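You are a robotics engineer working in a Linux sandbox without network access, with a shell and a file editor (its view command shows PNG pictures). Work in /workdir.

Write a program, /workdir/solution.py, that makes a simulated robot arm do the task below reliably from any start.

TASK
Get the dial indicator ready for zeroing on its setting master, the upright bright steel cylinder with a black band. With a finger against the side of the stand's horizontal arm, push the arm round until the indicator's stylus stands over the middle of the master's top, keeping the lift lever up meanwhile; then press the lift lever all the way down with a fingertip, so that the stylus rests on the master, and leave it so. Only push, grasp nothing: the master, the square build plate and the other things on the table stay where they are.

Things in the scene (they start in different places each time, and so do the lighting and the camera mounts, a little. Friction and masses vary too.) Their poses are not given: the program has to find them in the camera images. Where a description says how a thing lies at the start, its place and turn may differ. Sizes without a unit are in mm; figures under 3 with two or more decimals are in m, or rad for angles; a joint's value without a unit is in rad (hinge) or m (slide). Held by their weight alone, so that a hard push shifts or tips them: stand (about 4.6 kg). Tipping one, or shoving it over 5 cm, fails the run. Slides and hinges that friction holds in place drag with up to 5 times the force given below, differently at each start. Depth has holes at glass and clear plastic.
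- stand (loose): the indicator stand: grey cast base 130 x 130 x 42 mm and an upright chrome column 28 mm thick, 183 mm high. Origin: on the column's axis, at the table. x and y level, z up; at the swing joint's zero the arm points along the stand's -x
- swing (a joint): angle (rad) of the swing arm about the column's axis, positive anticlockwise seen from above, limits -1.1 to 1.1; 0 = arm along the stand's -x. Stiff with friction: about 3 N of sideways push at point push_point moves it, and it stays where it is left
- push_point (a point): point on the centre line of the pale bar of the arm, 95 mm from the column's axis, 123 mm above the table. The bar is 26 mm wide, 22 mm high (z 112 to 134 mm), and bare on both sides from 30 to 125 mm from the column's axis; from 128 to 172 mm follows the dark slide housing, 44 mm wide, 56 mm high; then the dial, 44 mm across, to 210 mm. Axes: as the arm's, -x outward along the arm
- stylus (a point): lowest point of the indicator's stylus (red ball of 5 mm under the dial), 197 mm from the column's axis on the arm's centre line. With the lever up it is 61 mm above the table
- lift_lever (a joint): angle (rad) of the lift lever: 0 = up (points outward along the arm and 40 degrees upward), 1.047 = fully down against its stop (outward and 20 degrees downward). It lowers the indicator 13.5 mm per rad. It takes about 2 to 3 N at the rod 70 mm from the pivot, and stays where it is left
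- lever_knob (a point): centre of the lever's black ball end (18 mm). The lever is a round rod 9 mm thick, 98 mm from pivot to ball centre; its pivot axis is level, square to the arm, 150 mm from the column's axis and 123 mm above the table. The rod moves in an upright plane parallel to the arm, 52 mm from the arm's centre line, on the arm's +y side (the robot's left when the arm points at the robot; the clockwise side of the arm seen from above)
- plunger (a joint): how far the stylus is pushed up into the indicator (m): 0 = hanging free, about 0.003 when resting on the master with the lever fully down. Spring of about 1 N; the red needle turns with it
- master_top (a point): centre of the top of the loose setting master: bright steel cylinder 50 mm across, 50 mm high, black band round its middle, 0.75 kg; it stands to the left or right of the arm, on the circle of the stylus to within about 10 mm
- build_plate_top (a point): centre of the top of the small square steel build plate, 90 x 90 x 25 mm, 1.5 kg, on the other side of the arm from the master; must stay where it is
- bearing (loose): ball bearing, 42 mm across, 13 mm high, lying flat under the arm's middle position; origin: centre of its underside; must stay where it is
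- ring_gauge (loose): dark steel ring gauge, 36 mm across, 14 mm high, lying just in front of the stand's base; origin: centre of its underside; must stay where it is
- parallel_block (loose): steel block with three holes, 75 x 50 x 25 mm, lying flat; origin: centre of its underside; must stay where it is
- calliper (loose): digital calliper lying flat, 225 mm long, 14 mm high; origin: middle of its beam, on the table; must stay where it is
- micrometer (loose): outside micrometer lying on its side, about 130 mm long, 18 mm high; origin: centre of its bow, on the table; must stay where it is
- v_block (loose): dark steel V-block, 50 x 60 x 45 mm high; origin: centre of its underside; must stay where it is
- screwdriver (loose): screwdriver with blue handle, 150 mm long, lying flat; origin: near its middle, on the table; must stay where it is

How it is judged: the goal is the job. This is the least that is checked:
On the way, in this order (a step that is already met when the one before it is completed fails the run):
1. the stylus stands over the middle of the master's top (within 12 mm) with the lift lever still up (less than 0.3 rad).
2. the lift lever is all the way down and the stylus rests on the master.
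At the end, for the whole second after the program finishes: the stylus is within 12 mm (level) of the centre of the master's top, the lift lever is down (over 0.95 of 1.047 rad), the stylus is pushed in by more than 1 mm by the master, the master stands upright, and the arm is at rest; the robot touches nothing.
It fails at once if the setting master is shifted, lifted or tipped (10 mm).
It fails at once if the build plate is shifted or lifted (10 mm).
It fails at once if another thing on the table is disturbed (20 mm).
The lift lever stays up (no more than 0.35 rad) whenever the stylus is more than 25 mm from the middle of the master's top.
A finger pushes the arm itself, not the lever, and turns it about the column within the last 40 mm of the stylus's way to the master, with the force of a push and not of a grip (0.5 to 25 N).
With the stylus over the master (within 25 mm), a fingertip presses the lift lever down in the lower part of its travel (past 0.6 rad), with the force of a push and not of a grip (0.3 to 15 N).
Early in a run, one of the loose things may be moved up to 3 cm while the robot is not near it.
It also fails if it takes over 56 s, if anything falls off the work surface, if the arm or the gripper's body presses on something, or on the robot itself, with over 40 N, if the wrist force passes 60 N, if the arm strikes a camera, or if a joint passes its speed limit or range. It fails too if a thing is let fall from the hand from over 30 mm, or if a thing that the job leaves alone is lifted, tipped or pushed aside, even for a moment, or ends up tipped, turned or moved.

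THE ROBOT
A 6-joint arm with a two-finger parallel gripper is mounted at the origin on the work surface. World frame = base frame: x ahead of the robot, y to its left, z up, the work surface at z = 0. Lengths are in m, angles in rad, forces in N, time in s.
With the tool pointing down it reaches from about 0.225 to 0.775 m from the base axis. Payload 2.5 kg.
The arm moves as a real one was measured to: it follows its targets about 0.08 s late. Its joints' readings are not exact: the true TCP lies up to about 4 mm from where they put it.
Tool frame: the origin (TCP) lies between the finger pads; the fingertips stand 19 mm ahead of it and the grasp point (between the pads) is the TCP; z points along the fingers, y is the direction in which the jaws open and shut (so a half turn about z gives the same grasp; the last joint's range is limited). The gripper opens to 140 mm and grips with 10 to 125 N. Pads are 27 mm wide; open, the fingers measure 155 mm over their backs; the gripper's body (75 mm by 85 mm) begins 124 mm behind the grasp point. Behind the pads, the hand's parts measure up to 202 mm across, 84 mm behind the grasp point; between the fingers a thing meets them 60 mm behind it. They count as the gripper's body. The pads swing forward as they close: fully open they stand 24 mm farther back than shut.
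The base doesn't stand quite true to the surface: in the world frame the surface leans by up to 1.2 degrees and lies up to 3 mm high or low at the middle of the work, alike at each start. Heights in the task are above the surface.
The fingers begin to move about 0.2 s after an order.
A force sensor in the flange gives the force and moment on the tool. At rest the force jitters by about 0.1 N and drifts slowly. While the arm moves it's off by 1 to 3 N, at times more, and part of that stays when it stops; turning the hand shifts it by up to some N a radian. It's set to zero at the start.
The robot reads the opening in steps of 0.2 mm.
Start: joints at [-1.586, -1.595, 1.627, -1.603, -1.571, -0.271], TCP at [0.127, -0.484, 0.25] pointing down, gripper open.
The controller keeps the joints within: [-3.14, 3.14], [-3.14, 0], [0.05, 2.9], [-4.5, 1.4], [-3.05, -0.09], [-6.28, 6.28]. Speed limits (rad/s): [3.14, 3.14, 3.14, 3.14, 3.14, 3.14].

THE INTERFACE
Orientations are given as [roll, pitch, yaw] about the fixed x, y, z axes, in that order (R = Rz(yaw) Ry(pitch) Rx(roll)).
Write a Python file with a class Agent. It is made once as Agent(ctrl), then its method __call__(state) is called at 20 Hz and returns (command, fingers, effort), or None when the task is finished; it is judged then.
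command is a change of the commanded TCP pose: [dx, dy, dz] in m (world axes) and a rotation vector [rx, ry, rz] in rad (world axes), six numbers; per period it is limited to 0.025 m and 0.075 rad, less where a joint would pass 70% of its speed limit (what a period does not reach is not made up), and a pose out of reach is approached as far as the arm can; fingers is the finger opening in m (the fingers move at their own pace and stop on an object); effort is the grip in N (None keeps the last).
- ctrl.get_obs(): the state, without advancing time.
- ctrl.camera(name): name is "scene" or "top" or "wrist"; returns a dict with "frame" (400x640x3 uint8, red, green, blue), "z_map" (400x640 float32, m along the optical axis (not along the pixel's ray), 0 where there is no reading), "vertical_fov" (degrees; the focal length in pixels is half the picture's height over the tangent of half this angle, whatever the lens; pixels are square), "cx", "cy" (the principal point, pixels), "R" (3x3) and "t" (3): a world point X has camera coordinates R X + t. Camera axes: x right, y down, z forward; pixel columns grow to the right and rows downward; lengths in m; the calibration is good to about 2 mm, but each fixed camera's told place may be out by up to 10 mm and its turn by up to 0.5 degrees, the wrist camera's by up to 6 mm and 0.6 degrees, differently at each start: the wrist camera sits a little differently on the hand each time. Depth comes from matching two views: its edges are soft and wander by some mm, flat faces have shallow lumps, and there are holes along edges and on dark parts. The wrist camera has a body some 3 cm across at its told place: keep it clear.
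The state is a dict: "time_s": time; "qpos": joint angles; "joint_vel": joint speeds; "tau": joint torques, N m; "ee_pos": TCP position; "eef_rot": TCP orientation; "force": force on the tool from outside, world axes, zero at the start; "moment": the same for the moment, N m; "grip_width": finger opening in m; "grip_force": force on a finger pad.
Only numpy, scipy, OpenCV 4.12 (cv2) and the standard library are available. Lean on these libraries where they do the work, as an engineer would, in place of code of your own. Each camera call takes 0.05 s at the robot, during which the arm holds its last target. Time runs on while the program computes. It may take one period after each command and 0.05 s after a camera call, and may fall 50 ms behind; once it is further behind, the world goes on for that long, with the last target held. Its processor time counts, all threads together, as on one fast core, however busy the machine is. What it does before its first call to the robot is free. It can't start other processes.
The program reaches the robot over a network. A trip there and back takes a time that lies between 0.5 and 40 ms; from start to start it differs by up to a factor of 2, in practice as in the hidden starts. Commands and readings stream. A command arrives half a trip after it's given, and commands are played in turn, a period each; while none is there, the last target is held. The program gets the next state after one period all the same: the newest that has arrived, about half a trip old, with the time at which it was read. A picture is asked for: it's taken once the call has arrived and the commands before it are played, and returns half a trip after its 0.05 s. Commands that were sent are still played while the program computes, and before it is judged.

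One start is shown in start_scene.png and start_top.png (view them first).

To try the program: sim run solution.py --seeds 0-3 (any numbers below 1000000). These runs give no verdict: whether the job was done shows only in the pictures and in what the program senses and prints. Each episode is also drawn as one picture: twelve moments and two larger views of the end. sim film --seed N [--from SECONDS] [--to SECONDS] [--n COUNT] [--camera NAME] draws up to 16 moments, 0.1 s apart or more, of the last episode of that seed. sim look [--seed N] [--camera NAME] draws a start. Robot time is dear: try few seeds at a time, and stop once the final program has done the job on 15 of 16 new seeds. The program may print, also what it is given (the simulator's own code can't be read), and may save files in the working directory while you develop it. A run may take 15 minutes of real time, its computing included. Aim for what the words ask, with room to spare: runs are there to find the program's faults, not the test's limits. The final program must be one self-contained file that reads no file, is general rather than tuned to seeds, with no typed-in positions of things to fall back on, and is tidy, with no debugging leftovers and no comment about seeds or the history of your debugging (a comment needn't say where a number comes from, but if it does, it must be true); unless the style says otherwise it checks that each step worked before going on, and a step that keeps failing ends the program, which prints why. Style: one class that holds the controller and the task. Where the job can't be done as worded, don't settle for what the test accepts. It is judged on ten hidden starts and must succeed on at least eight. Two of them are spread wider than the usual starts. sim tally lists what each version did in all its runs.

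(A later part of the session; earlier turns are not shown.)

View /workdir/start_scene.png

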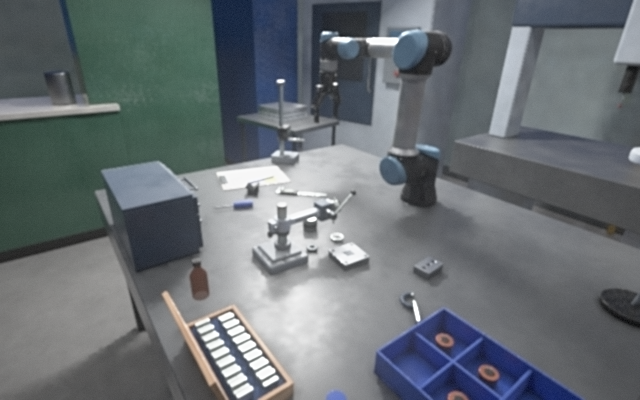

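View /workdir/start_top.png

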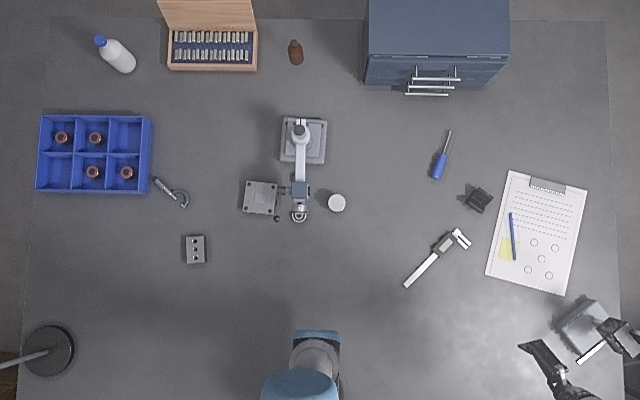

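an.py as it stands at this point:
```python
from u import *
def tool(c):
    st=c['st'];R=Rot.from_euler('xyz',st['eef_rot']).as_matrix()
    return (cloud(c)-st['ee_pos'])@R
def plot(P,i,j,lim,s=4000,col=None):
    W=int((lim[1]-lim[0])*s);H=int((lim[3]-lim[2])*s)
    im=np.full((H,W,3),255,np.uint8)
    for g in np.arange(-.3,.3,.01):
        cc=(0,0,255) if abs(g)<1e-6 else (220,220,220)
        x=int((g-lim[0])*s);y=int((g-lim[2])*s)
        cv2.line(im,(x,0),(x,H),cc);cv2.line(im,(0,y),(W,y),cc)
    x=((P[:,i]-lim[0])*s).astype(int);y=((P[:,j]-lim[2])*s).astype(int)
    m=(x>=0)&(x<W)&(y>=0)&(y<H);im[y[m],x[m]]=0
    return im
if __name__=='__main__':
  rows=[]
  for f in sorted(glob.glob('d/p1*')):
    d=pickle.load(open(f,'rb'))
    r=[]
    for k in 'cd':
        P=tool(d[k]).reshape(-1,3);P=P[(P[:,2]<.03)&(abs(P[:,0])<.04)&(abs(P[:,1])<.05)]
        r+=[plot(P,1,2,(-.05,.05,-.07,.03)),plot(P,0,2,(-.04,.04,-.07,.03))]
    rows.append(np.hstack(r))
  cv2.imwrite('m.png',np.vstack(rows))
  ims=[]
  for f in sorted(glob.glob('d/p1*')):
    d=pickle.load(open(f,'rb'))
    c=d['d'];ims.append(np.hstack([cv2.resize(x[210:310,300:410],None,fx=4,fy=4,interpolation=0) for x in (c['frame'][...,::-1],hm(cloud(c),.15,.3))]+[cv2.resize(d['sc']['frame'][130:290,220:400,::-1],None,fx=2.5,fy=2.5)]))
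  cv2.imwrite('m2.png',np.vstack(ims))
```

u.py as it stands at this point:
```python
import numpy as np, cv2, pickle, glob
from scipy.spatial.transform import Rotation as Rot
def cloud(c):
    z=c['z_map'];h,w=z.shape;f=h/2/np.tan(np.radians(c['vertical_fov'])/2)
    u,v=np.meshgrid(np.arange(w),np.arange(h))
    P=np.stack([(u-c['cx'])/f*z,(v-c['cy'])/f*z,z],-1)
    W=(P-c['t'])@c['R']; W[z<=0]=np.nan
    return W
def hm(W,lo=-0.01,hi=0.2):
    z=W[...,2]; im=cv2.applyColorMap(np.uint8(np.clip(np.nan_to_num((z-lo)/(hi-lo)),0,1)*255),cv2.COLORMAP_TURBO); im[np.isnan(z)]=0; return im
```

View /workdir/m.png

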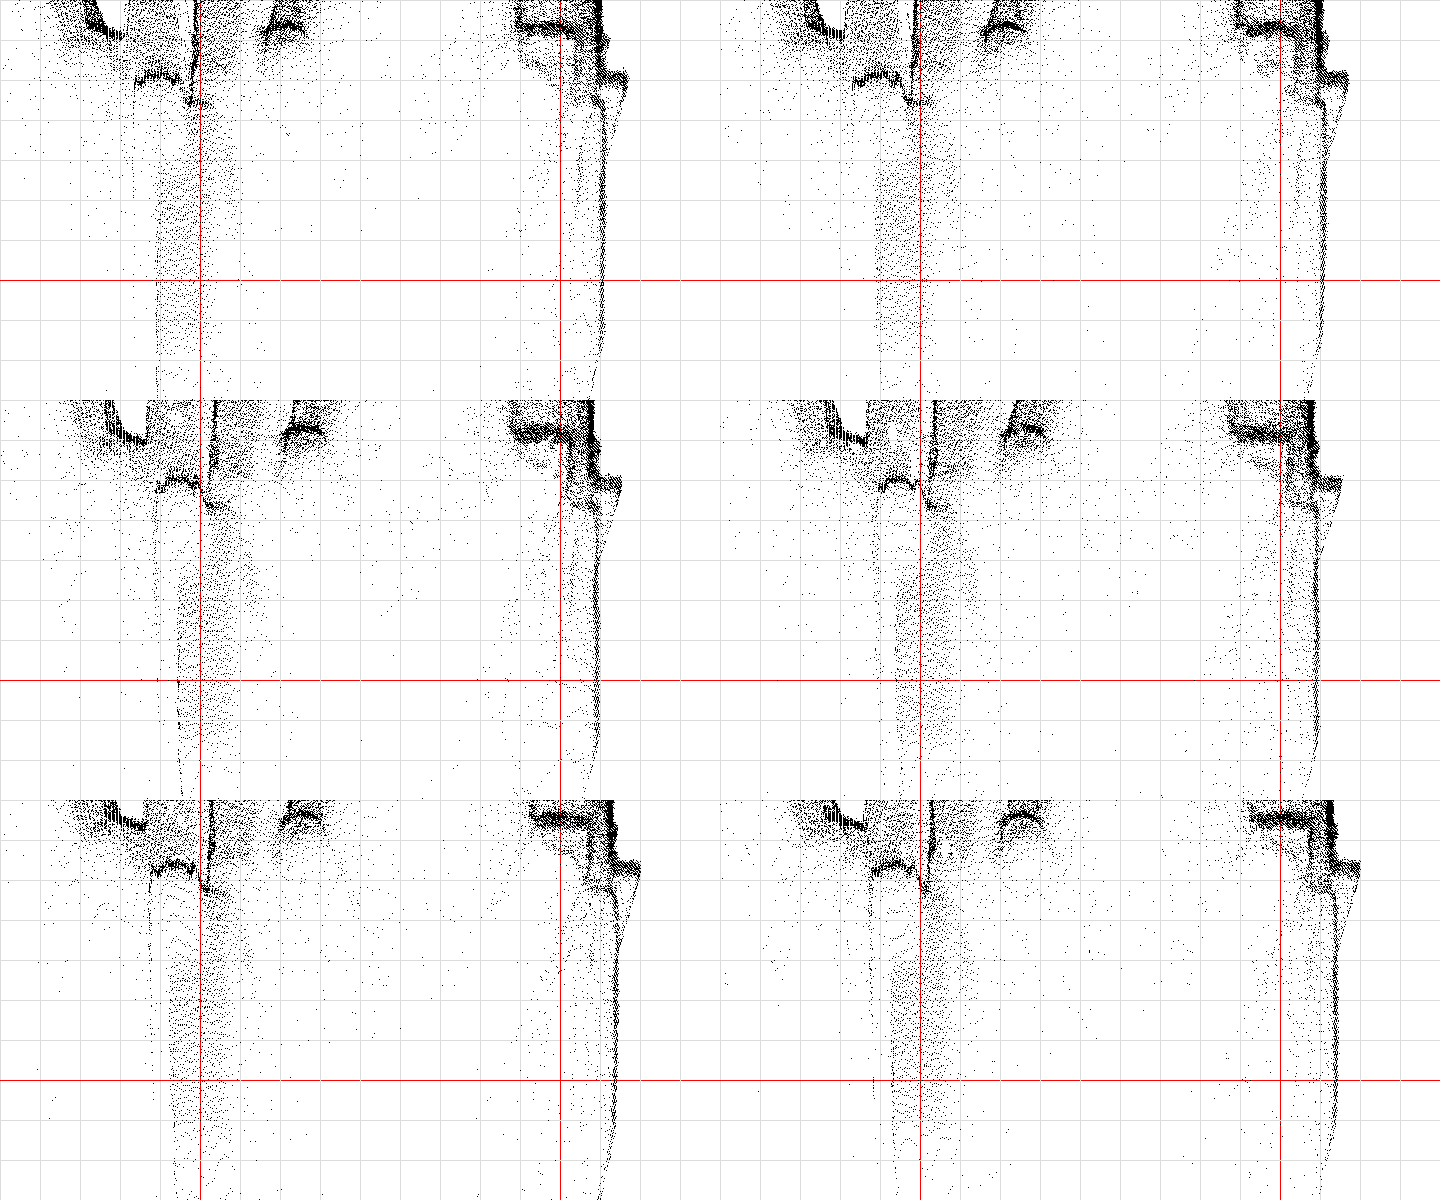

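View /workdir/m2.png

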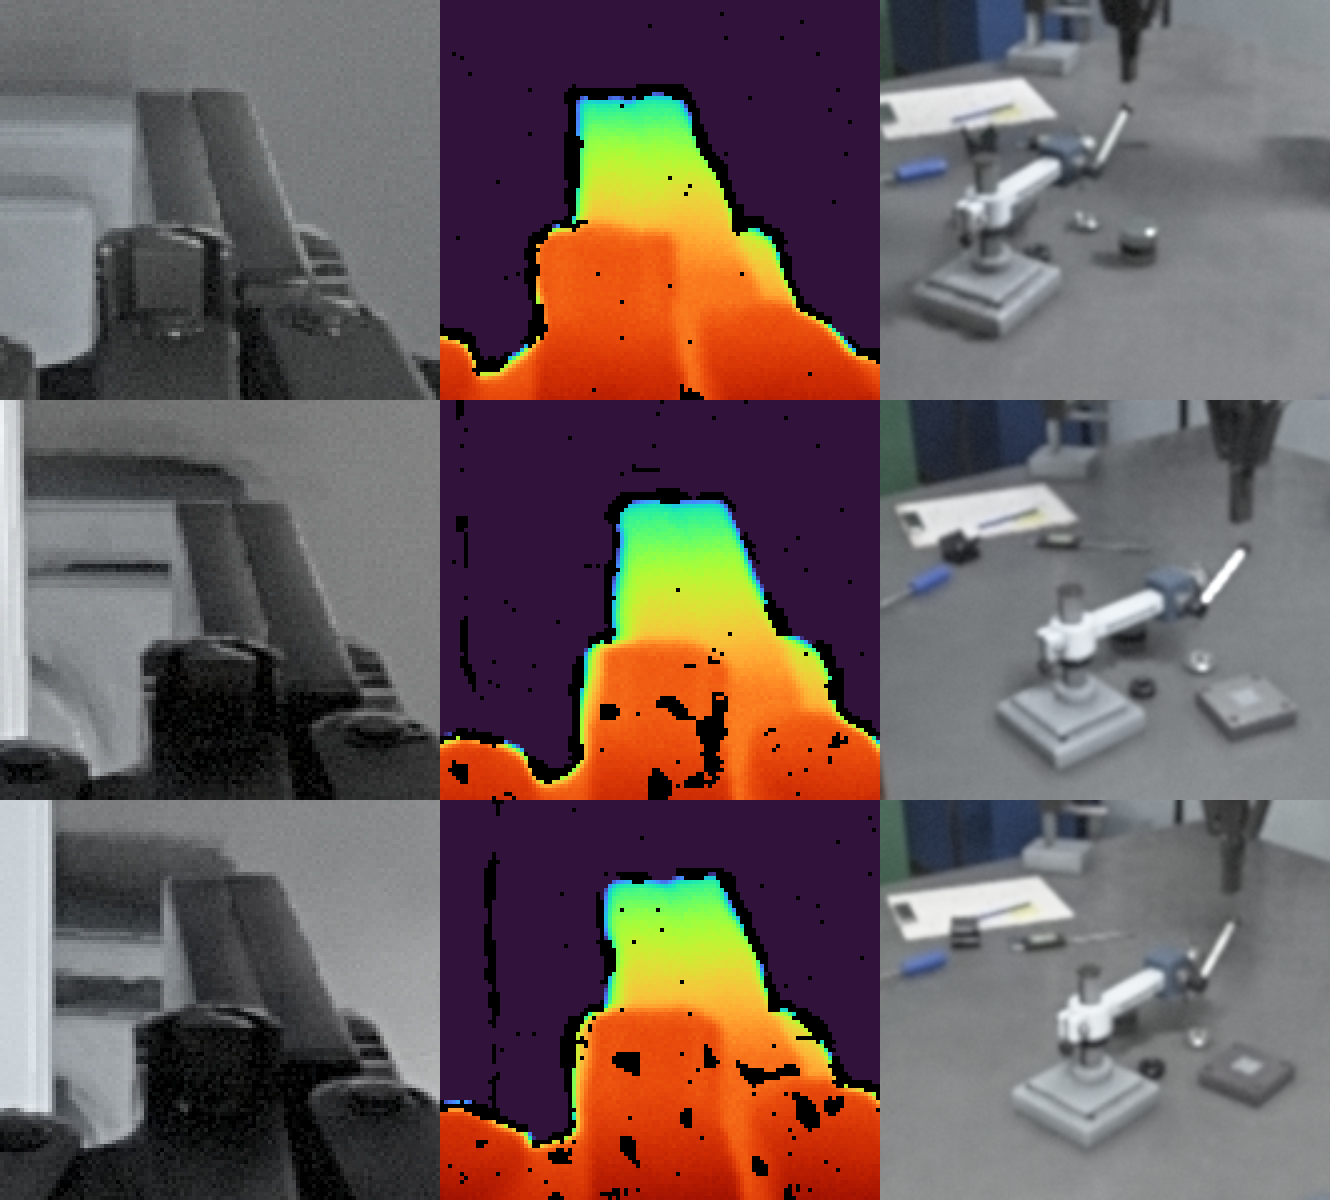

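```bash
cd /workdir; cat > an2.py <<'E'
from an import *
def level(c):
    W=cloud(c).reshape(-1,3);W=W[~np.isnan(W[:,0])]
    Q=W[::20];Q=Q[(Q[:,2]<.04)&(Q[:,2]>-.04)];p=np.array([0,0,np.median(Q[:,2])])
    A=np.c_[Q[:,:2],np.ones(len(Q))]
    for t in (.012,.006,.003,.003):
        m=abs(A@p-Q[:,2])<t;p=np.linalg.lstsq(A[m],Q[m,2],rcond=None)[0]
    print(np.degrees(p[:2]).round(2),(p@[.55,0,1]).round(4),np.std((A@p-Q[:,2])[m]).round(4))
    n=np.r_[-p[:2],1];n/=np.linalg.norm(n);h=(W[:,2]-W[:,:2]@p[:2]-p[2])*n[2]
    return np.c_[W[:,:2]-h[:,None]*n[:2],h]
rows=[]
for f in sorted(glob.glob('d/p1*')):
    d=pickle.load(open(f,'rb'))
    for k in ('w0','b','d'): level(d[k])
    P=level(d['a']);st=d['a']['st'];th=st['eef_rot'][2];e=np.array([np.cos(th),np.sin(th)]);c=st['ee_pos'][:2]-.12*e
    Q=P[(np.linalg.norm(P[:,:2]-c,axis=1)<.04)&(P[:,2]>.176)&(P[:,2]<.2)];c=Q[:,:2].mean(0)
    r=np.linalg.norm(P[:,:2]-c,axis=1);Q=P[(r>.05)&(r<.12)&(abs(P[:,2]-.134)<.006)];e=Q[:,:2].mean(0)-c;e/=np.linalg.norm(e)
    L=np.c_[(P[:,:2]-c)@e,(P[:,:2]-c)@[-e[1],e[0]],-P[:,2]]
    rows.append(np.hstack([plot(L[L[:,2]<-.12],0,1,(-.04,.25,-.08,.04),3000)[:359],plot(L[abs(L[:,1]+.02)<.045],0,2,(-.04,.25,-.2,-.08),3000)[:359]]))
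cv2.imwrite('m.png',np.vstack(rows))
E
python3 an2.py
```

View /workdir/m.png

```text
[0.66 0.62] -0.002 0.001
[ 0.86 -0.01] -0.003 0.0009
[ 0.93 -0.07] -0.002 0.0009
[ 0.91 -0.05] -0.0026 0.001
[0.33 0.35] -0.0066 0.001
[0.74 0.22] -0.0028 0.0009
[0.8 0.2] -0.0018 0.0009
[0.77 0.21] -0.0021 0.001
[0.78 0.67] 0.0038 0.0009
[ 0.92 -0.2 ] 0.0016 0.0009
[ 1.02 -0.24] 0.0028 0.0009
[ 0.99 -0.23] 0.0025 0.001
```

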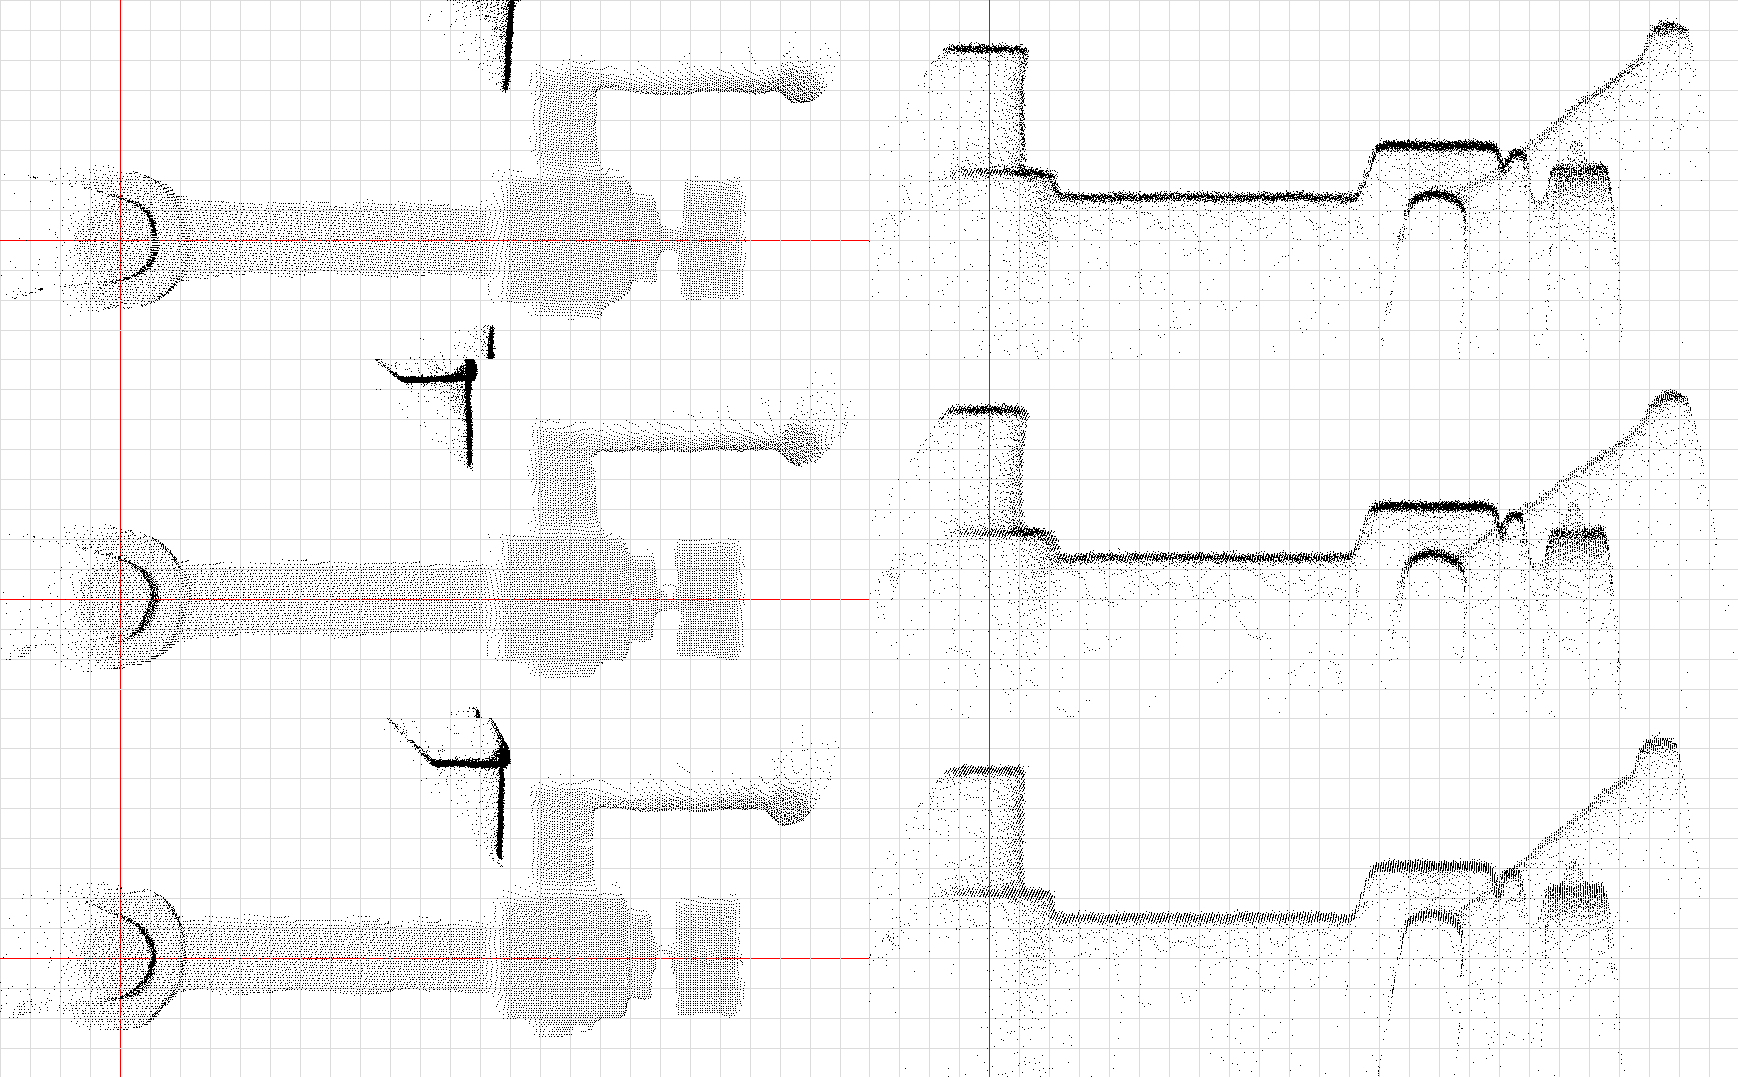

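```bash
cd /workdir; cat > solution.py <<'E'
"""Swing a dial indicator over its setting master and lower it with the lift lever.

The top camera finds the stand, the wrist camera measures it. The shut fingers
push the side of the bar, then press the lever's ball down along its arc.

Things are measured in table coordinates: x and y of a point's foot on the table,
and its height above the table. Arm coordinates are: out along the stand's arm
from the column, sideways (positive anticlockwise from above), and height.
"""
import cv2
import numpy as np
from scipy import ndimage
from scipy.optimize import least_squares
from scipy.spatial.transform import Rotation

PERIOD = 0.05
TIME_LIMIT = 54.0

# The stand and the master
COLUMN_TOP = 0.183
BAR_TOP = 0.134
BAR_HALF_WIDTH = 0.013
HOUSING_OUT = 0.150
HOUSING_TOP = 0.151
STYLUS_OUT = 0.197
PIVOT_OUT = 0.150
PIVOT_HEIGHT = 0.123
LEVER_SIDE = -0.052
LEVER_LENGTH = 0.098
LEVER_UP_SLOPE = np.radians(40)
LEVER_TRAVEL = 1.047
KNOB_RADIUS = 0.009
MASTER_RADIUS = 0.025
MASTER_TOP = 0.050

# The hand; tool coordinates with the fingers shut
OPEN, SHUT = 0.140, 0.0
GRIP_EFFORT = 40.0
TIP_AHEAD = 0.019
TIP_HALF_WIDTH = 0.0135
TIP_HALF_THICKNESS = 0.0075
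SHOULDER_Z = -0.063

# The job
CLEAR_HEIGHT = 0.220        # fingertips pass over the column and the raised lever
PUSH_OUT = 0.100
PUSH_HEIGHT = 0.112
PUSH_SPEED = 0.025
PUSH_FORCE_LIMIT = 23.0
ALIGN_TOLERANCE = 0.003     # along the stylus's circle
CENTRE_TOLERANCE = 0.012
PRESS_SPEED = 0.035
CREEP_SPEED = 0.005
PRESS_FORCE_LIMIT = 18.0
STOP_FORCE_RISE = 2.5
LEVER_UP_BELOW = 0.3
LEVER_DOWN_ABOVE = 0.99


class Agent:
    """Controller and task. Each step is a generator of one command per period."""

    def __init__(self, ctrl):
        self.ctrl = ctrl
        self.state = None
        self.steps = self.run()
        self.fingers = OPEN
        self.position = None             # commanded TCP position
        self.yaw = self.tilt = 0.0       # commanded turn of the hand
        self.plane = None                # table: z = a x + b y + c
        self.tip_offset = np.zeros(3)    # fingers as the wrist camera sees them, less nominal
        self.column = None               # column's axis, x and y
        self.heading = None              # direction in which the stand's arm points
        self.lever = None                # lift lever's angle
        self.master = None               # master's centre, x and y

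    def __call__(self, state):
        self.state = state
        if state["time_s"] > TIME_LIMIT:
            print("Stopped: out of time")
            return None
        return next(self.steps, None)

    # ------------------------------------------------------------------ task

    def run(self):
        self.position = np.array(self.state["ee_pos"], float)
        self.yaw = float(self.state["eef_rot"][2])
        try:
            yield from self.attempt(self.find_stand)
            yield from self.survey()
            yield from self.align_arm()
            yield from self.lower_lever()
            print(f"Done: stylus {1000 * self.stylus_miss():.1f} mm from the master's centre, "
                  f"lever at {self.lever:.2f} rad")
        except RuntimeError as reason:
            print(f"Stopped: {reason}")
            yield from self.rise()

    def attempt(self, measure, tries=4):
        """Repeat a measurement until it succeeds."""
        for _ in range(tries - 1):
            try:
                return measure()
            except RuntimeError:
                yield from self.hold(0.2)
        return measure()

    def survey(self):
        """Measure the stand and the master from the front, looking in under the dial."""
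        self.fingers = OPEN
        for _ in range(2):
            spot = self.to_world(self.from_arm(0.225, 0.02, 0.32))
            yield from self.move(spot, self.heading, tilt=0.3)
            yield from self.wait_for_fingers()
            yield from self.attempt(self.measure_scene)
            if np.linalg.norm(self.to_world(self.from_arm(0.225, 0.02, 0.32)) - spot) < 0.03:
                break

    def align_arm(self):
        """Push the arm until a survey shows the stylus over the master's middle."""
        for _ in range(3):
            if self.lever > LEVER_UP_BELOW:
                raise RuntimeError("the lift lever is not up")
            yield from self.push_arm()
            yield from self.survey()
            if abs(self.swing_error()) * STYLUS_OUT < ALIGN_TOLERANCE:
                break
        if self.stylus_miss() > CENTRE_TOLERANCE:
            raise RuntimeError(f"the stylus stays {1000 * self.stylus_miss():.0f} mm "
                               "from the master's centre")

    def push_arm(self):
        """Lower the shut fingers beside the bar and sweep them round the column."""
        goal = self.heading + self.swing_error()
        sense = np.sign(self.swing_error())
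        touching = -sense * (BAR_HALF_WIDTH + TIP_HALF_THICKNESS)
        gap = 0.012

        def beside_bar(heading, height, clearance=0.0):
            tip = self.from_arm(PUSH_OUT, touching - sense * clearance, height, heading)
            return self.tcp_for_tip(tip, heading)

        def sweep(start, end, speed):
            for share in self.profile(abs(end - start) * PUSH_OUT / speed):
                heading = start + share * (end - start)
                yield self.command(beside_bar(heading, PUSH_HEIGHT), heading)
                self.check_force(zero, PUSH_FORCE_LIMIT, "pushing the arm")
            yield from self.hold(0.25)

        self.fingers = SHUT
        yield from self.move(beside_bar(self.heading, CLEAR_HEIGHT, gap), self.heading)
        yield from self.wait_for_fingers()
        yield from self.attempt(self.measure_fingertips)
        if abs((yield from self.attempt(self.measure_heading)) - self.heading) > 0.05:
            return
        yield from self.move(beside_bar(self.heading, PUSH_HEIGHT, gap), self.heading,
                             speed=0.12, force_limit=10.0)

        # Close views give the arm's turn since this one, free of the camera's offset.
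        bias = (yield from self.attempt(self.measure_heading)) - self.heading
        zero = yield from self.read_force()
        hand = self.heading - sense * 0.004 / PUSH_OUT
        yield from self.move(beside_bar(hand, PUSH_HEIGHT), hand, speed=0.04,
                             force_limit=PUSH_FORCE_LIMIT)
        advance = max(sense * (goal - hand) - 0.04, 0.0)
        speed = PUSH_SPEED
        for _ in range(4):
            yield from sweep(hand, hand + sense * advance, speed)
            hand += sense * advance
            self.heading = (yield from self.attempt(self.measure_heading, hand)) - bias
            advance = sense * (goal - self.heading)
            if advance * STYLUS_OUT < 0.001:
                break
            if advance > 0.15:
                raise RuntimeError("the arm does not follow the finger")
            speed = PUSH_SPEED / 3
        yield from self.move(beside_bar(hand, PUSH_HEIGHT, gap), hand, speed=0.04, settle=False)
        yield from self.rise()

    def lower_lever(self):
        """Press the lever until a survey shows it down, the stylus still on the master."""
        for _ in range(2):
            yield from self.press_lever()
            yield from self.survey()
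            if self.stylus_miss() > CENTRE_TOLERANCE:
                raise RuntimeError("the arm swung off the master while the lever was pressed")
            if self.lever > LEVER_DOWN_ABOVE:
                return
        raise RuntimeError(f"the lift lever stays at {self.lever:.2f} rad")

    def press_lever(self):
        """Roll the lever's ball down under the fingertips until the stop is felt."""
        start = self.lever
        self.fingers = SHUT
        viewpoint = self.from_arm(self.knob_at(start)[0] - 0.035, LEVER_SIDE, CLEAR_HEIGHT)
        yield from self.move(self.tcp_for_tip(viewpoint, self.heading), self.heading)
        yield from self.wait_for_fingers()
        yield from self.attempt(self.measure_fingertips)
        shift = yield from self.attempt(self.measure_knob_shift)

        def on_knob(angle, above=0.0):
            rolled = KNOB_RADIUS * (angle - LEVER_TRAVEL / 2)
            tip = self.knob_at(angle) + shift + [rolled, 0.0, KNOB_RADIUS + above]
            return self.tcp_for_tip(self.from_arm(*tip), self.heading)

        yield from self.move(on_knob(start, 0.020), self.heading, settle=False)
        yield from self.move(on_knob(start, 0.007), self.heading, speed=0.05)
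        zero = yield from self.read_force()
        yield from self.move(on_knob(start), self.heading, speed=0.03, settle=False)

        near_stop = max(LEVER_TRAVEL - 0.09, start)
        for share in self.profile((near_stop - start) * LEVER_LENGTH / PRESS_SPEED):
            yield self.command(on_knob(start + share * (near_stop - start)), self.heading)
            self.check_force(zero, PRESS_FORCE_LIMIT, "pressing the lever")

        drag = []
        for angle in np.arange(near_stop, LEVER_TRAVEL + 0.04, CREEP_SPEED * PERIOD / LEVER_LENGTH):
            yield self.command(on_knob(angle), self.heading)
            self.check_force(zero, PRESS_FORCE_LIMIT, "pressing the lever")
            drag.append(self.state["force"][2] - zero[2])
            if len(drag) > 10 and drag[-1] > np.median(drag[5:]) + STOP_FORCE_RISE:
                break
        yield from self.rise()

    def swing_error(self):
        out, side, _ = self.to_arm(np.append(self.master, 0.0))
        return np.arctan2(side, out)

    def stylus_miss(self):
        return np.linalg.norm(self.from_arm(STYLUS_OUT, 0.0, 0.0)[:2] - self.master)

    # ---------------------------------------------------------------- motion

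    def command(self, position, yaw, tilt=0.0):
        """The command that takes the commanded pose to this one."""
        turn = self.hand_rotation(yaw, tilt) * self.hand_rotation(self.yaw, self.tilt).inv()
        change = np.concatenate([position - self.position, turn.as_rotvec()])
        self.position, self.yaw, self.tilt = position, yaw, tilt
        return change, self.fingers, GRIP_EFFORT

    def hold(self, seconds):
        for _ in range(round(seconds / PERIOD)):
            yield np.zeros(6), self.fingers, GRIP_EFFORT

    @staticmethod
    def profile(seconds):
        """Share of the way at each period, easing in and out."""
        count = max(int(np.ceil(seconds / PERIOD)), 4)
        middles = (np.arange(count) + 0.5) / count
        ease = min(0.5, 8 / count)
        speeds = np.sin(np.pi / 2 * np.minimum(np.minimum(middles, 1 - middles) / ease, 1)) ** 2
        return np.cumsum(speeds) / speeds.sum()

    def move(self, position, yaw, tilt=0.0, speed=0.18, force_limit=None, settle=True):
        """Move round the robot's base to a pose; with settle, check that it was reached."""
        start, end = (np.array([np.hypot(p[0], p[1]), np.arctan2(p[1], p[0]), p[2], y, t])
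                      for p, y, t in ((self.position, self.yaw, self.tilt), (position, yaw, tilt)))
        seconds = max(np.linalg.norm(position - self.position) / speed,
                      np.linalg.norm((end - start)[3:]) / 0.7)
        zero = np.array(self.state["force"])
        for share in self.profile(seconds):
            radius, bearing, z, *turn = start + share * (end - start)
            yield self.command(np.array([radius * np.cos(bearing), radius * np.sin(bearing), z]), *turn)
            if force_limit:
                self.check_force(zero, force_limit, "moving in")
        if settle:
            yield from self.hold(0.3)
            if np.linalg.norm(self.state["ee_pos"] - position) > 0.003:
                raise RuntimeError(f"the hand cannot reach {np.round(position, 3)}")

    def rise(self):
        """Lift the fingertips straight up until they clear the stand."""
        if self.plane is not None:
            clear = self.to_world(np.append(self.position[:2], CLEAR_HEIGHT + TIP_AHEAD))[2]
            above = np.append(self.position[:2], max(self.position[2], clear))
            yield from self.move(above, self.yaw, self.tilt, speed=0.14, settle=False)

    def wait_for_fingers(self):
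        for _ in range(60):
            if abs(self.state["grip_width"] - self.fingers) < 0.001:
                return
            yield from self.hold(PERIOD)
        raise RuntimeError("the fingers do not reach their opening")

    def read_force(self):
        samples = []
        for _ in range(3):
            yield from self.hold(PERIOD)
            samples.append(self.state["force"])
        return np.mean(samples, axis=0)

    def check_force(self, zero, limit, action):
        force = np.linalg.norm(self.state["force"] - zero)
        if force > limit:
            raise RuntimeError(f"{force:.0f} N on the hand while {action}")

    # -------------------------------------------------------------- geometry

    @staticmethod
    def hand_rotation(yaw, tilt=0.0):
        """Fingers down, the camera's side towards yaw; tilt leans the wrist that way."""
        return Rotation.from_euler("xyz", [np.pi, tilt, yaw])

    def tcp_for_tip(self, tip, yaw):
        """TCP position that puts the middle of the shut fingertips at a table point."""
        return self.to_world(tip) - self.hand_rotation(yaw).apply(self.tip_offset + [0, 0, TIP_AHEAD])

    def table_normal(self):
        normal = np.append(-self.plane[:2], 1.0)
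        return normal / np.linalg.norm(normal)

    def to_world(self, point):
        foot = np.append(point[:2], self.plane[:2] @ point[:2] + self.plane[2])
        return foot + point[2] * self.table_normal()

    def from_arm(self, out, side, height, heading=None):
        heading = self.heading if heading is None else heading
        c, s = np.cos(heading), np.sin(heading)
        return np.append(self.column + [c * out - s * side, s * out + c * side], height)

    def to_arm(self, points, heading=None):
        heading = self.heading if heading is None else heading
        c, s = np.cos(heading), np.sin(heading)
        x, y = points[..., 0] - self.column[0], points[..., 1] - self.column[1]
        return np.stack([c * x + s * y, c * y - s * x, points[..., 2]], axis=-1)

    @staticmethod
    def knob_at(angle):
        """Centre of the lever's ball in arm coordinates."""
        slope = LEVER_UP_SLOPE - angle
        return np.array([PIVOT_OUT + LEVER_LENGTH * np.cos(slope), LEVER_SIDE,
                         PIVOT_HEIGHT + LEVER_LENGTH * np.sin(slope)])

    # ------------------------------------------------------------ perception

    def world_points(self, camera):
        """A depth picture as world points, NaN where there is no reading."""
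        shot = self.ctrl.camera(camera)
        depth = np.where(shot["z_map"] > 0, shot["z_map"], np.nan)
        focal = depth.shape[0] / 2 / np.tan(np.radians(shot["vertical_fov"]) / 2)
        rows, cols = np.indices(depth.shape)
        points = np.stack([(cols - shot["cx"]) / focal * depth,
                           (rows - shot["cy"]) / focal * depth, depth], axis=-1)
        return (points - shot["t"]) @ np.asarray(shot["R"])

    def table_points(self, camera):
        """A depth picture in table coordinates, the table being fitted in that picture."""
        points = self.world_points(camera)
        low = points[::5, ::5].reshape(-1, 3)
        low = low[(np.abs(low[:, 2]) < 0.05) & (np.hypot(low[:, 0], low[:, 1]) < 0.95)]
        if len(low) < 500:
            raise RuntimeError(f"the {camera} camera does not see the table")
        design = np.column_stack([low[:, :2], np.ones(len(low))])
        plane = np.array([0.0, 0.0, np.median(low[:, 2])])
        for band in (0.015, 0.008, 0.005, 0.003):
            flat = np.abs(design @ plane - low[:, 2]) < band
            plane = np.linalg.lstsq(design[flat], low[flat, 2], rcond=None)[0]
        self.plane = plane
        normal = self.table_normal()
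        height = (points @ normal - plane[2] * normal[2])[..., None]
        return np.concatenate([points[..., :2] - height * normal[:2], height], axis=-1)

    @staticmethod
    def within(points, centre, half_size, what, least=20):
        """The points inside a box; too few of them means that the thing is not there."""
        inside = points[np.all(np.abs(points - centre) < half_size, axis=-1)]
        if len(inside) < least:
            raise RuntimeError(f"cannot see {what}")
        return inside

    def find_stand(self):
        self.match_stand(self.table_points("top"))

    def measure_scene(self):
        points = self.table_points("wrist")
        self.match_stand(points)
        self.refine_stand(points[points[..., 2] > 0.075])
        self.find_master(points)

    def match_stand(self, points):
        """Rough column and heading: match the arm's height profile over a height map."""
        cell, size = 0.004, 600
        points = points[(points[..., 2] > 0.02) & (points[..., 2] < 0.23)]
        points = points[np.hypot(points[:, 0], points[:, 1]) < 1.0]

        def index(xy):
            cells = np.clip(np.round(xy / cell).astype(int) + size // 2, 0, size - 1)
            return cells[..., 0], cells[..., 1]

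        heights = np.zeros((size, size))
        np.maximum.at(heights, index(points[:, :2]), points[:, 2])
        columns = (np.argwhere(np.abs(heights - COLUMN_TOP) < 0.012) - size // 2) * cell
        if not len(columns):
            raise RuntimeError("cannot see the stand's column")

        raised = np.array([(out, side, COLUMN_TOP) for out in (-0.007, 0.007) for side in (-0.007, 0.007)]
                          + [(out, side, BAR_TOP) for out in (0.045, 0.07, 0.095, 0.115) for side in (-0.006, 0.006)]
                          + [(out, side, HOUSING_TOP) for out in (0.14, 0.16) for side in (-0.013, 0.013)])
        bare = np.array([(out, side) for out in (0.05, 0.08, 0.11) for side in (-0.028, 0.028)])
        best = 0.0
        for heading in np.arange(-2 * np.pi, 0.0, 0.04):
            c, s = np.cos(heading), np.sin(heading)
            turn = np.array([[c, s], [-s, c]])
            on = heights[index(columns[:, None] + raised[:, :2] @ turn)]
            off = heights[index(columns[:, None] + bare @ turn)]
            scores = np.hstack([np.abs(on - raised[:, 2]) < 0.012, off < 0.09]).mean(axis=1)
            if scores.max() > best:
                best = scores.max()
                found = columns[scores == best].mean(axis=0), heading
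        if best < 0.75:
            raise RuntimeError("cannot find the stand")
        self.column, self.heading = found

    def refine_stand(self, points):
        """Column and heading from the tops of column, bar and housing; then the lever's angle."""
        for _ in range(3):
            top = self.within(self.to_arm(points), (0, 0, COLUMN_TOP), (0.025, 0.025, 0.003), "the column")
            self.column = self.from_arm(*top.mean(axis=0))[:2]
            self.heading = self.fit_heading(points, self.heading)

        plane = self.within(self.to_arm(points), (PIVOT_OUT + 0.05, LEVER_SIDE, 0.14),
                            (0.05, 0.004, 0.06), "the lift lever")
        out, up = plane[:, 0] - PIVOT_OUT, plane[:, 2] - PIVOT_HEIGHT
        reach = np.hypot(out, up)
        rod = (reach > 0.04) & (reach < 0.08)
        if rod.sum() < 20:
            raise RuntimeError("cannot see the lift lever's rod")
        slopes = np.arctan2(up[rod], out[rod]) - 0.004 / reach[rod]
        self.lever = LEVER_UP_SLOPE - np.median(slopes)

    def fit_heading(self, points, heading):
        """Direction from the column to the middle of the slide housing's top."""
        for _ in range(2):
            top = self.within(self.to_arm(points, heading), (HOUSING_OUT, 0, HOUSING_TOP),
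                              (0.018, 0.040, 0.004), "the slide housing")
            heading += np.mean(np.percentile(top[:, 1], [5, 10, 20, 80, 90, 95])) / HOUSING_OUT
        return heading

    def measure_heading(self):
        """The arm's heading from close by, the hand being turned about as the arm is."""
        points = self.table_points("wrist")
        return self.fit_heading(points[points[..., 2] > 0.1], self.yaw)

    def find_master(self, points):
        """Fit a circle to the free rim of the master's top, near the stylus's circle."""
        height = points[..., 2]
        distance = np.linalg.norm(points[..., :2] - self.column, axis=-1)
        top = (np.abs(height - MASTER_TOP) < 0.004) & (np.abs(distance - STYLUS_OUT) < 0.07)
        solid = cv2.morphologyEx(top.astype(np.uint8), cv2.MORPH_CLOSE, np.ones((3, 3)))
        solid = cv2.morphologyEx(solid, cv2.MORPH_OPEN, np.ones((5, 5)))
        shaded = cv2.dilate((height > MASTER_TOP + 0.008).astype(np.uint8), np.ones((9, 9))) > 0
        labels, count = ndimage.label(solid)
        fits = []
        for label in range(1, count + 1):
            patch = ndimage.binary_fill_holes(labels == label)
            rim = points[patch & ~ndimage.binary_erosion(patch) & top & ~shaded][:, :2]
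            if len(rim) < 25:
                continue
            middle = points[patch & top][:, :2].mean(axis=0)
            fit = least_squares(lambda c: np.linalg.norm(rim - c, axis=1) - (MASTER_RADIUS - 0.001),
                                middle, loss="soft_l1", f_scale=0.001, x_scale=0.01)
            on_circle = np.abs(fit.fun) < 0.002
            if on_circle.mean() > 0.6:
                fits.append((on_circle.sum(), fit.x))
        if not fits:
            raise RuntimeError("cannot find the master")
        self.master = max(fits, key=lambda fit: fit[0])[1]

    def measure_fingertips(self):
        """Where the wrist camera sees the shut fingers: this takes out its mounting error."""
        points = self.world_points("wrist").reshape(-1, 3)
        hand = Rotation.from_euler("xyz", self.state["eef_rot"])
        points = (points - self.state["ee_pos"]) @ hand.as_matrix()
        pads = self.within(points, (TIP_HALF_WIDTH, 0, -0.005), (0.012, 0.02, 0.012), "the fingertips")
        x = np.median(pads[:, 0])
        face = pads[np.abs(pads[:, 0] - x) < 0.0015]
        x, y = x - TIP_HALF_WIDTH, np.mean(np.percentile(face[:, 1], [5, 15, 85, 95]))
        points[:, 1] = np.abs(points[:, 1] - y)
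        shoulders = self.within(points, (x - 0.003, 0.023, SHOULDER_Z), (0.005, 0.003, 0.010),
                                "the fingers' shoulders")
        self.tip_offset = np.array([x, y, np.median(shoulders[:, 2]) - SHOULDER_Z])

    def measure_knob_shift(self):
        """Level offset of the lever's ball, seen from close by, from where the survey put it."""
        expected = self.knob_at(self.lever)
        points = self.to_arm(self.table_points("wrist"))
        ball = self.within(points, expected + [0, 0, KNOB_RADIUS], (0.018, 0.018, 0.012), "the lever's ball")
        cap = ball[ball[:, 2] > np.percentile(ball[:, 2], 95) - 0.003]
        return np.append(np.median(cap[:, :2], axis=0) - expected[:2], 0.0)
E
sed -i 's/self.attempt(self.measure_heading, hand)/self.attempt(self.measure_heading)/' solution.py
cat > devtail.py <<'E'

import pickle, time as _t
_Base=Agent
class _Ctrl:
    def __init__(s,c,a): s.c=c;s.a=a
    def camera(s,n):
        r=s.c.camera(n);s.a.shots.append(dict(r,name=n,st=s.a.state));return r
class Agent(_Base):
    def __init__(s,c):
        s.shots=[];s.log=[];s.ev=[]
        super().__init__(_Ctrl(c,s))
        for n in ('find_stand','measure_scene','measure_heading','measure_fingertips','measure_knob_shift'):
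            setattr(s,n,s.wrap(n,getattr(s,n)))
    def wrap(s,n,f):
        def g():
            try: r=f()
            except RuntimeError as e:
                print('  !!',n,e);raise
            t=s.state['time_s']
            s.ev.append(dict(n=n,t=t,i=len(s.shots)-1,r=r,column=s.column,heading=s.heading,master=s.master,lever=s.lever,plane=s.plane,tip=s.tip_offset))
            if n=='measure_scene': print('%.1f scene col %s head %.3f lever %.3f master(arm) %s'%(t,(s.column*1e3).round(1),s.heading,s.lever,(s.to_arm(np.append(s.master,0))[:2]*1e3).round(1)))
            elif n=='measure_fingertips': print('%.1f tip'%t,(s.tip_offset*1e3).round(1))
            elif n=='measure_heading': print('%.1f heading %.4f hand %.4f'%(t,r,s.yaw))
            elif n=='measure_knob_shift': print('%.1f knob'%t,(r*1e3).round(1))
            return r
        return g
    def __call__(s,st):
        r=super().__call__(st)
        g=s.steps;names=[]
        while g is not None and hasattr(g,'gi_code'): names.append(g.gi_code.co_name);g=g.gi_yieldfrom
        s.log.append((st,s.position,s.yaw,names))
        if r is None:
            pickle.dump(dict(shots=s.shots,log=s.log,ev=s.ev),open('/workdir/d/r_%d.pkl'%(_t.time_ns()//1000000),'wb'))
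        return r
E
cat > offl.py <<'E'
from u import *
import solution as S, time
class C:
    def camera(s,n): return s.shot
for f in sorted(glob.glob('d/p1*')):
    d=pickle.load(open(f,'rb'));c=C();a=S.Agent(c)
    c.shot=d['top'];t=time.time();a.find_stand();print(a.column,a.heading,time.time()-t)
    c.shot=d['a'];t=time.time();a.measure_scene();print(a.column,a.heading,a.lever,a.to_arm(np.append(a.master,0)),time.time()-t)
    for k in 'cd':
        c.shot=d[k];a.state=d[k]['st'];a.measure_fingertips();print(a.tip_offset*1e3)
    a.yaw=a.heading;print(a.measure_heading())
    c.shot=d['b'];print(a.measure_knob_shift()*1e3)
E
python3 offl.py
```

```text
[0.724 0.008] -2.763185307179583 0.13542413711547852
[ 0.73062777 -0.00745999] -2.745549307358948 0.04624836531223564 [ 0.1694413  -0.10544017  0.        ] 0.12361598014831543
[-2.91078814 -4.18965516 -0.9811193 ]
[-2.78407604 -3.97711768 -0.94521944]
-2.7497331474663533
[-0.00137662 -0.96901458  0.        ]
[0.716 0.092] -3.0831853071795834 0.09732270240783691
[0.70869578 0.09198092] -3.059918452368002 0.07402089800726908 [0.16918015 0.10281132 0.        ] 0.11526226997375488
[-4.35887067  1.13754701  0.13415612]
[-4.43437057  1.23109258  0.23541352]
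-3.0629763584958147
[0.00641618 0.6380587  0.        ]
[0.666 0.066] -2.883185307179583 0.08880186080932617
[0.66047829 0.06849838] -2.868585723963985 0.008772097977555293 [0.17157421 0.09399311 0.        ] 0.11787557601928711
[ 0.25425767 -0.1478871  -3.35168109]
[ 0.36136076 -0.15605708 -3.13109858]
-2.876589183426025
[ 0.33993616 -0.12950562  0.        ]
```

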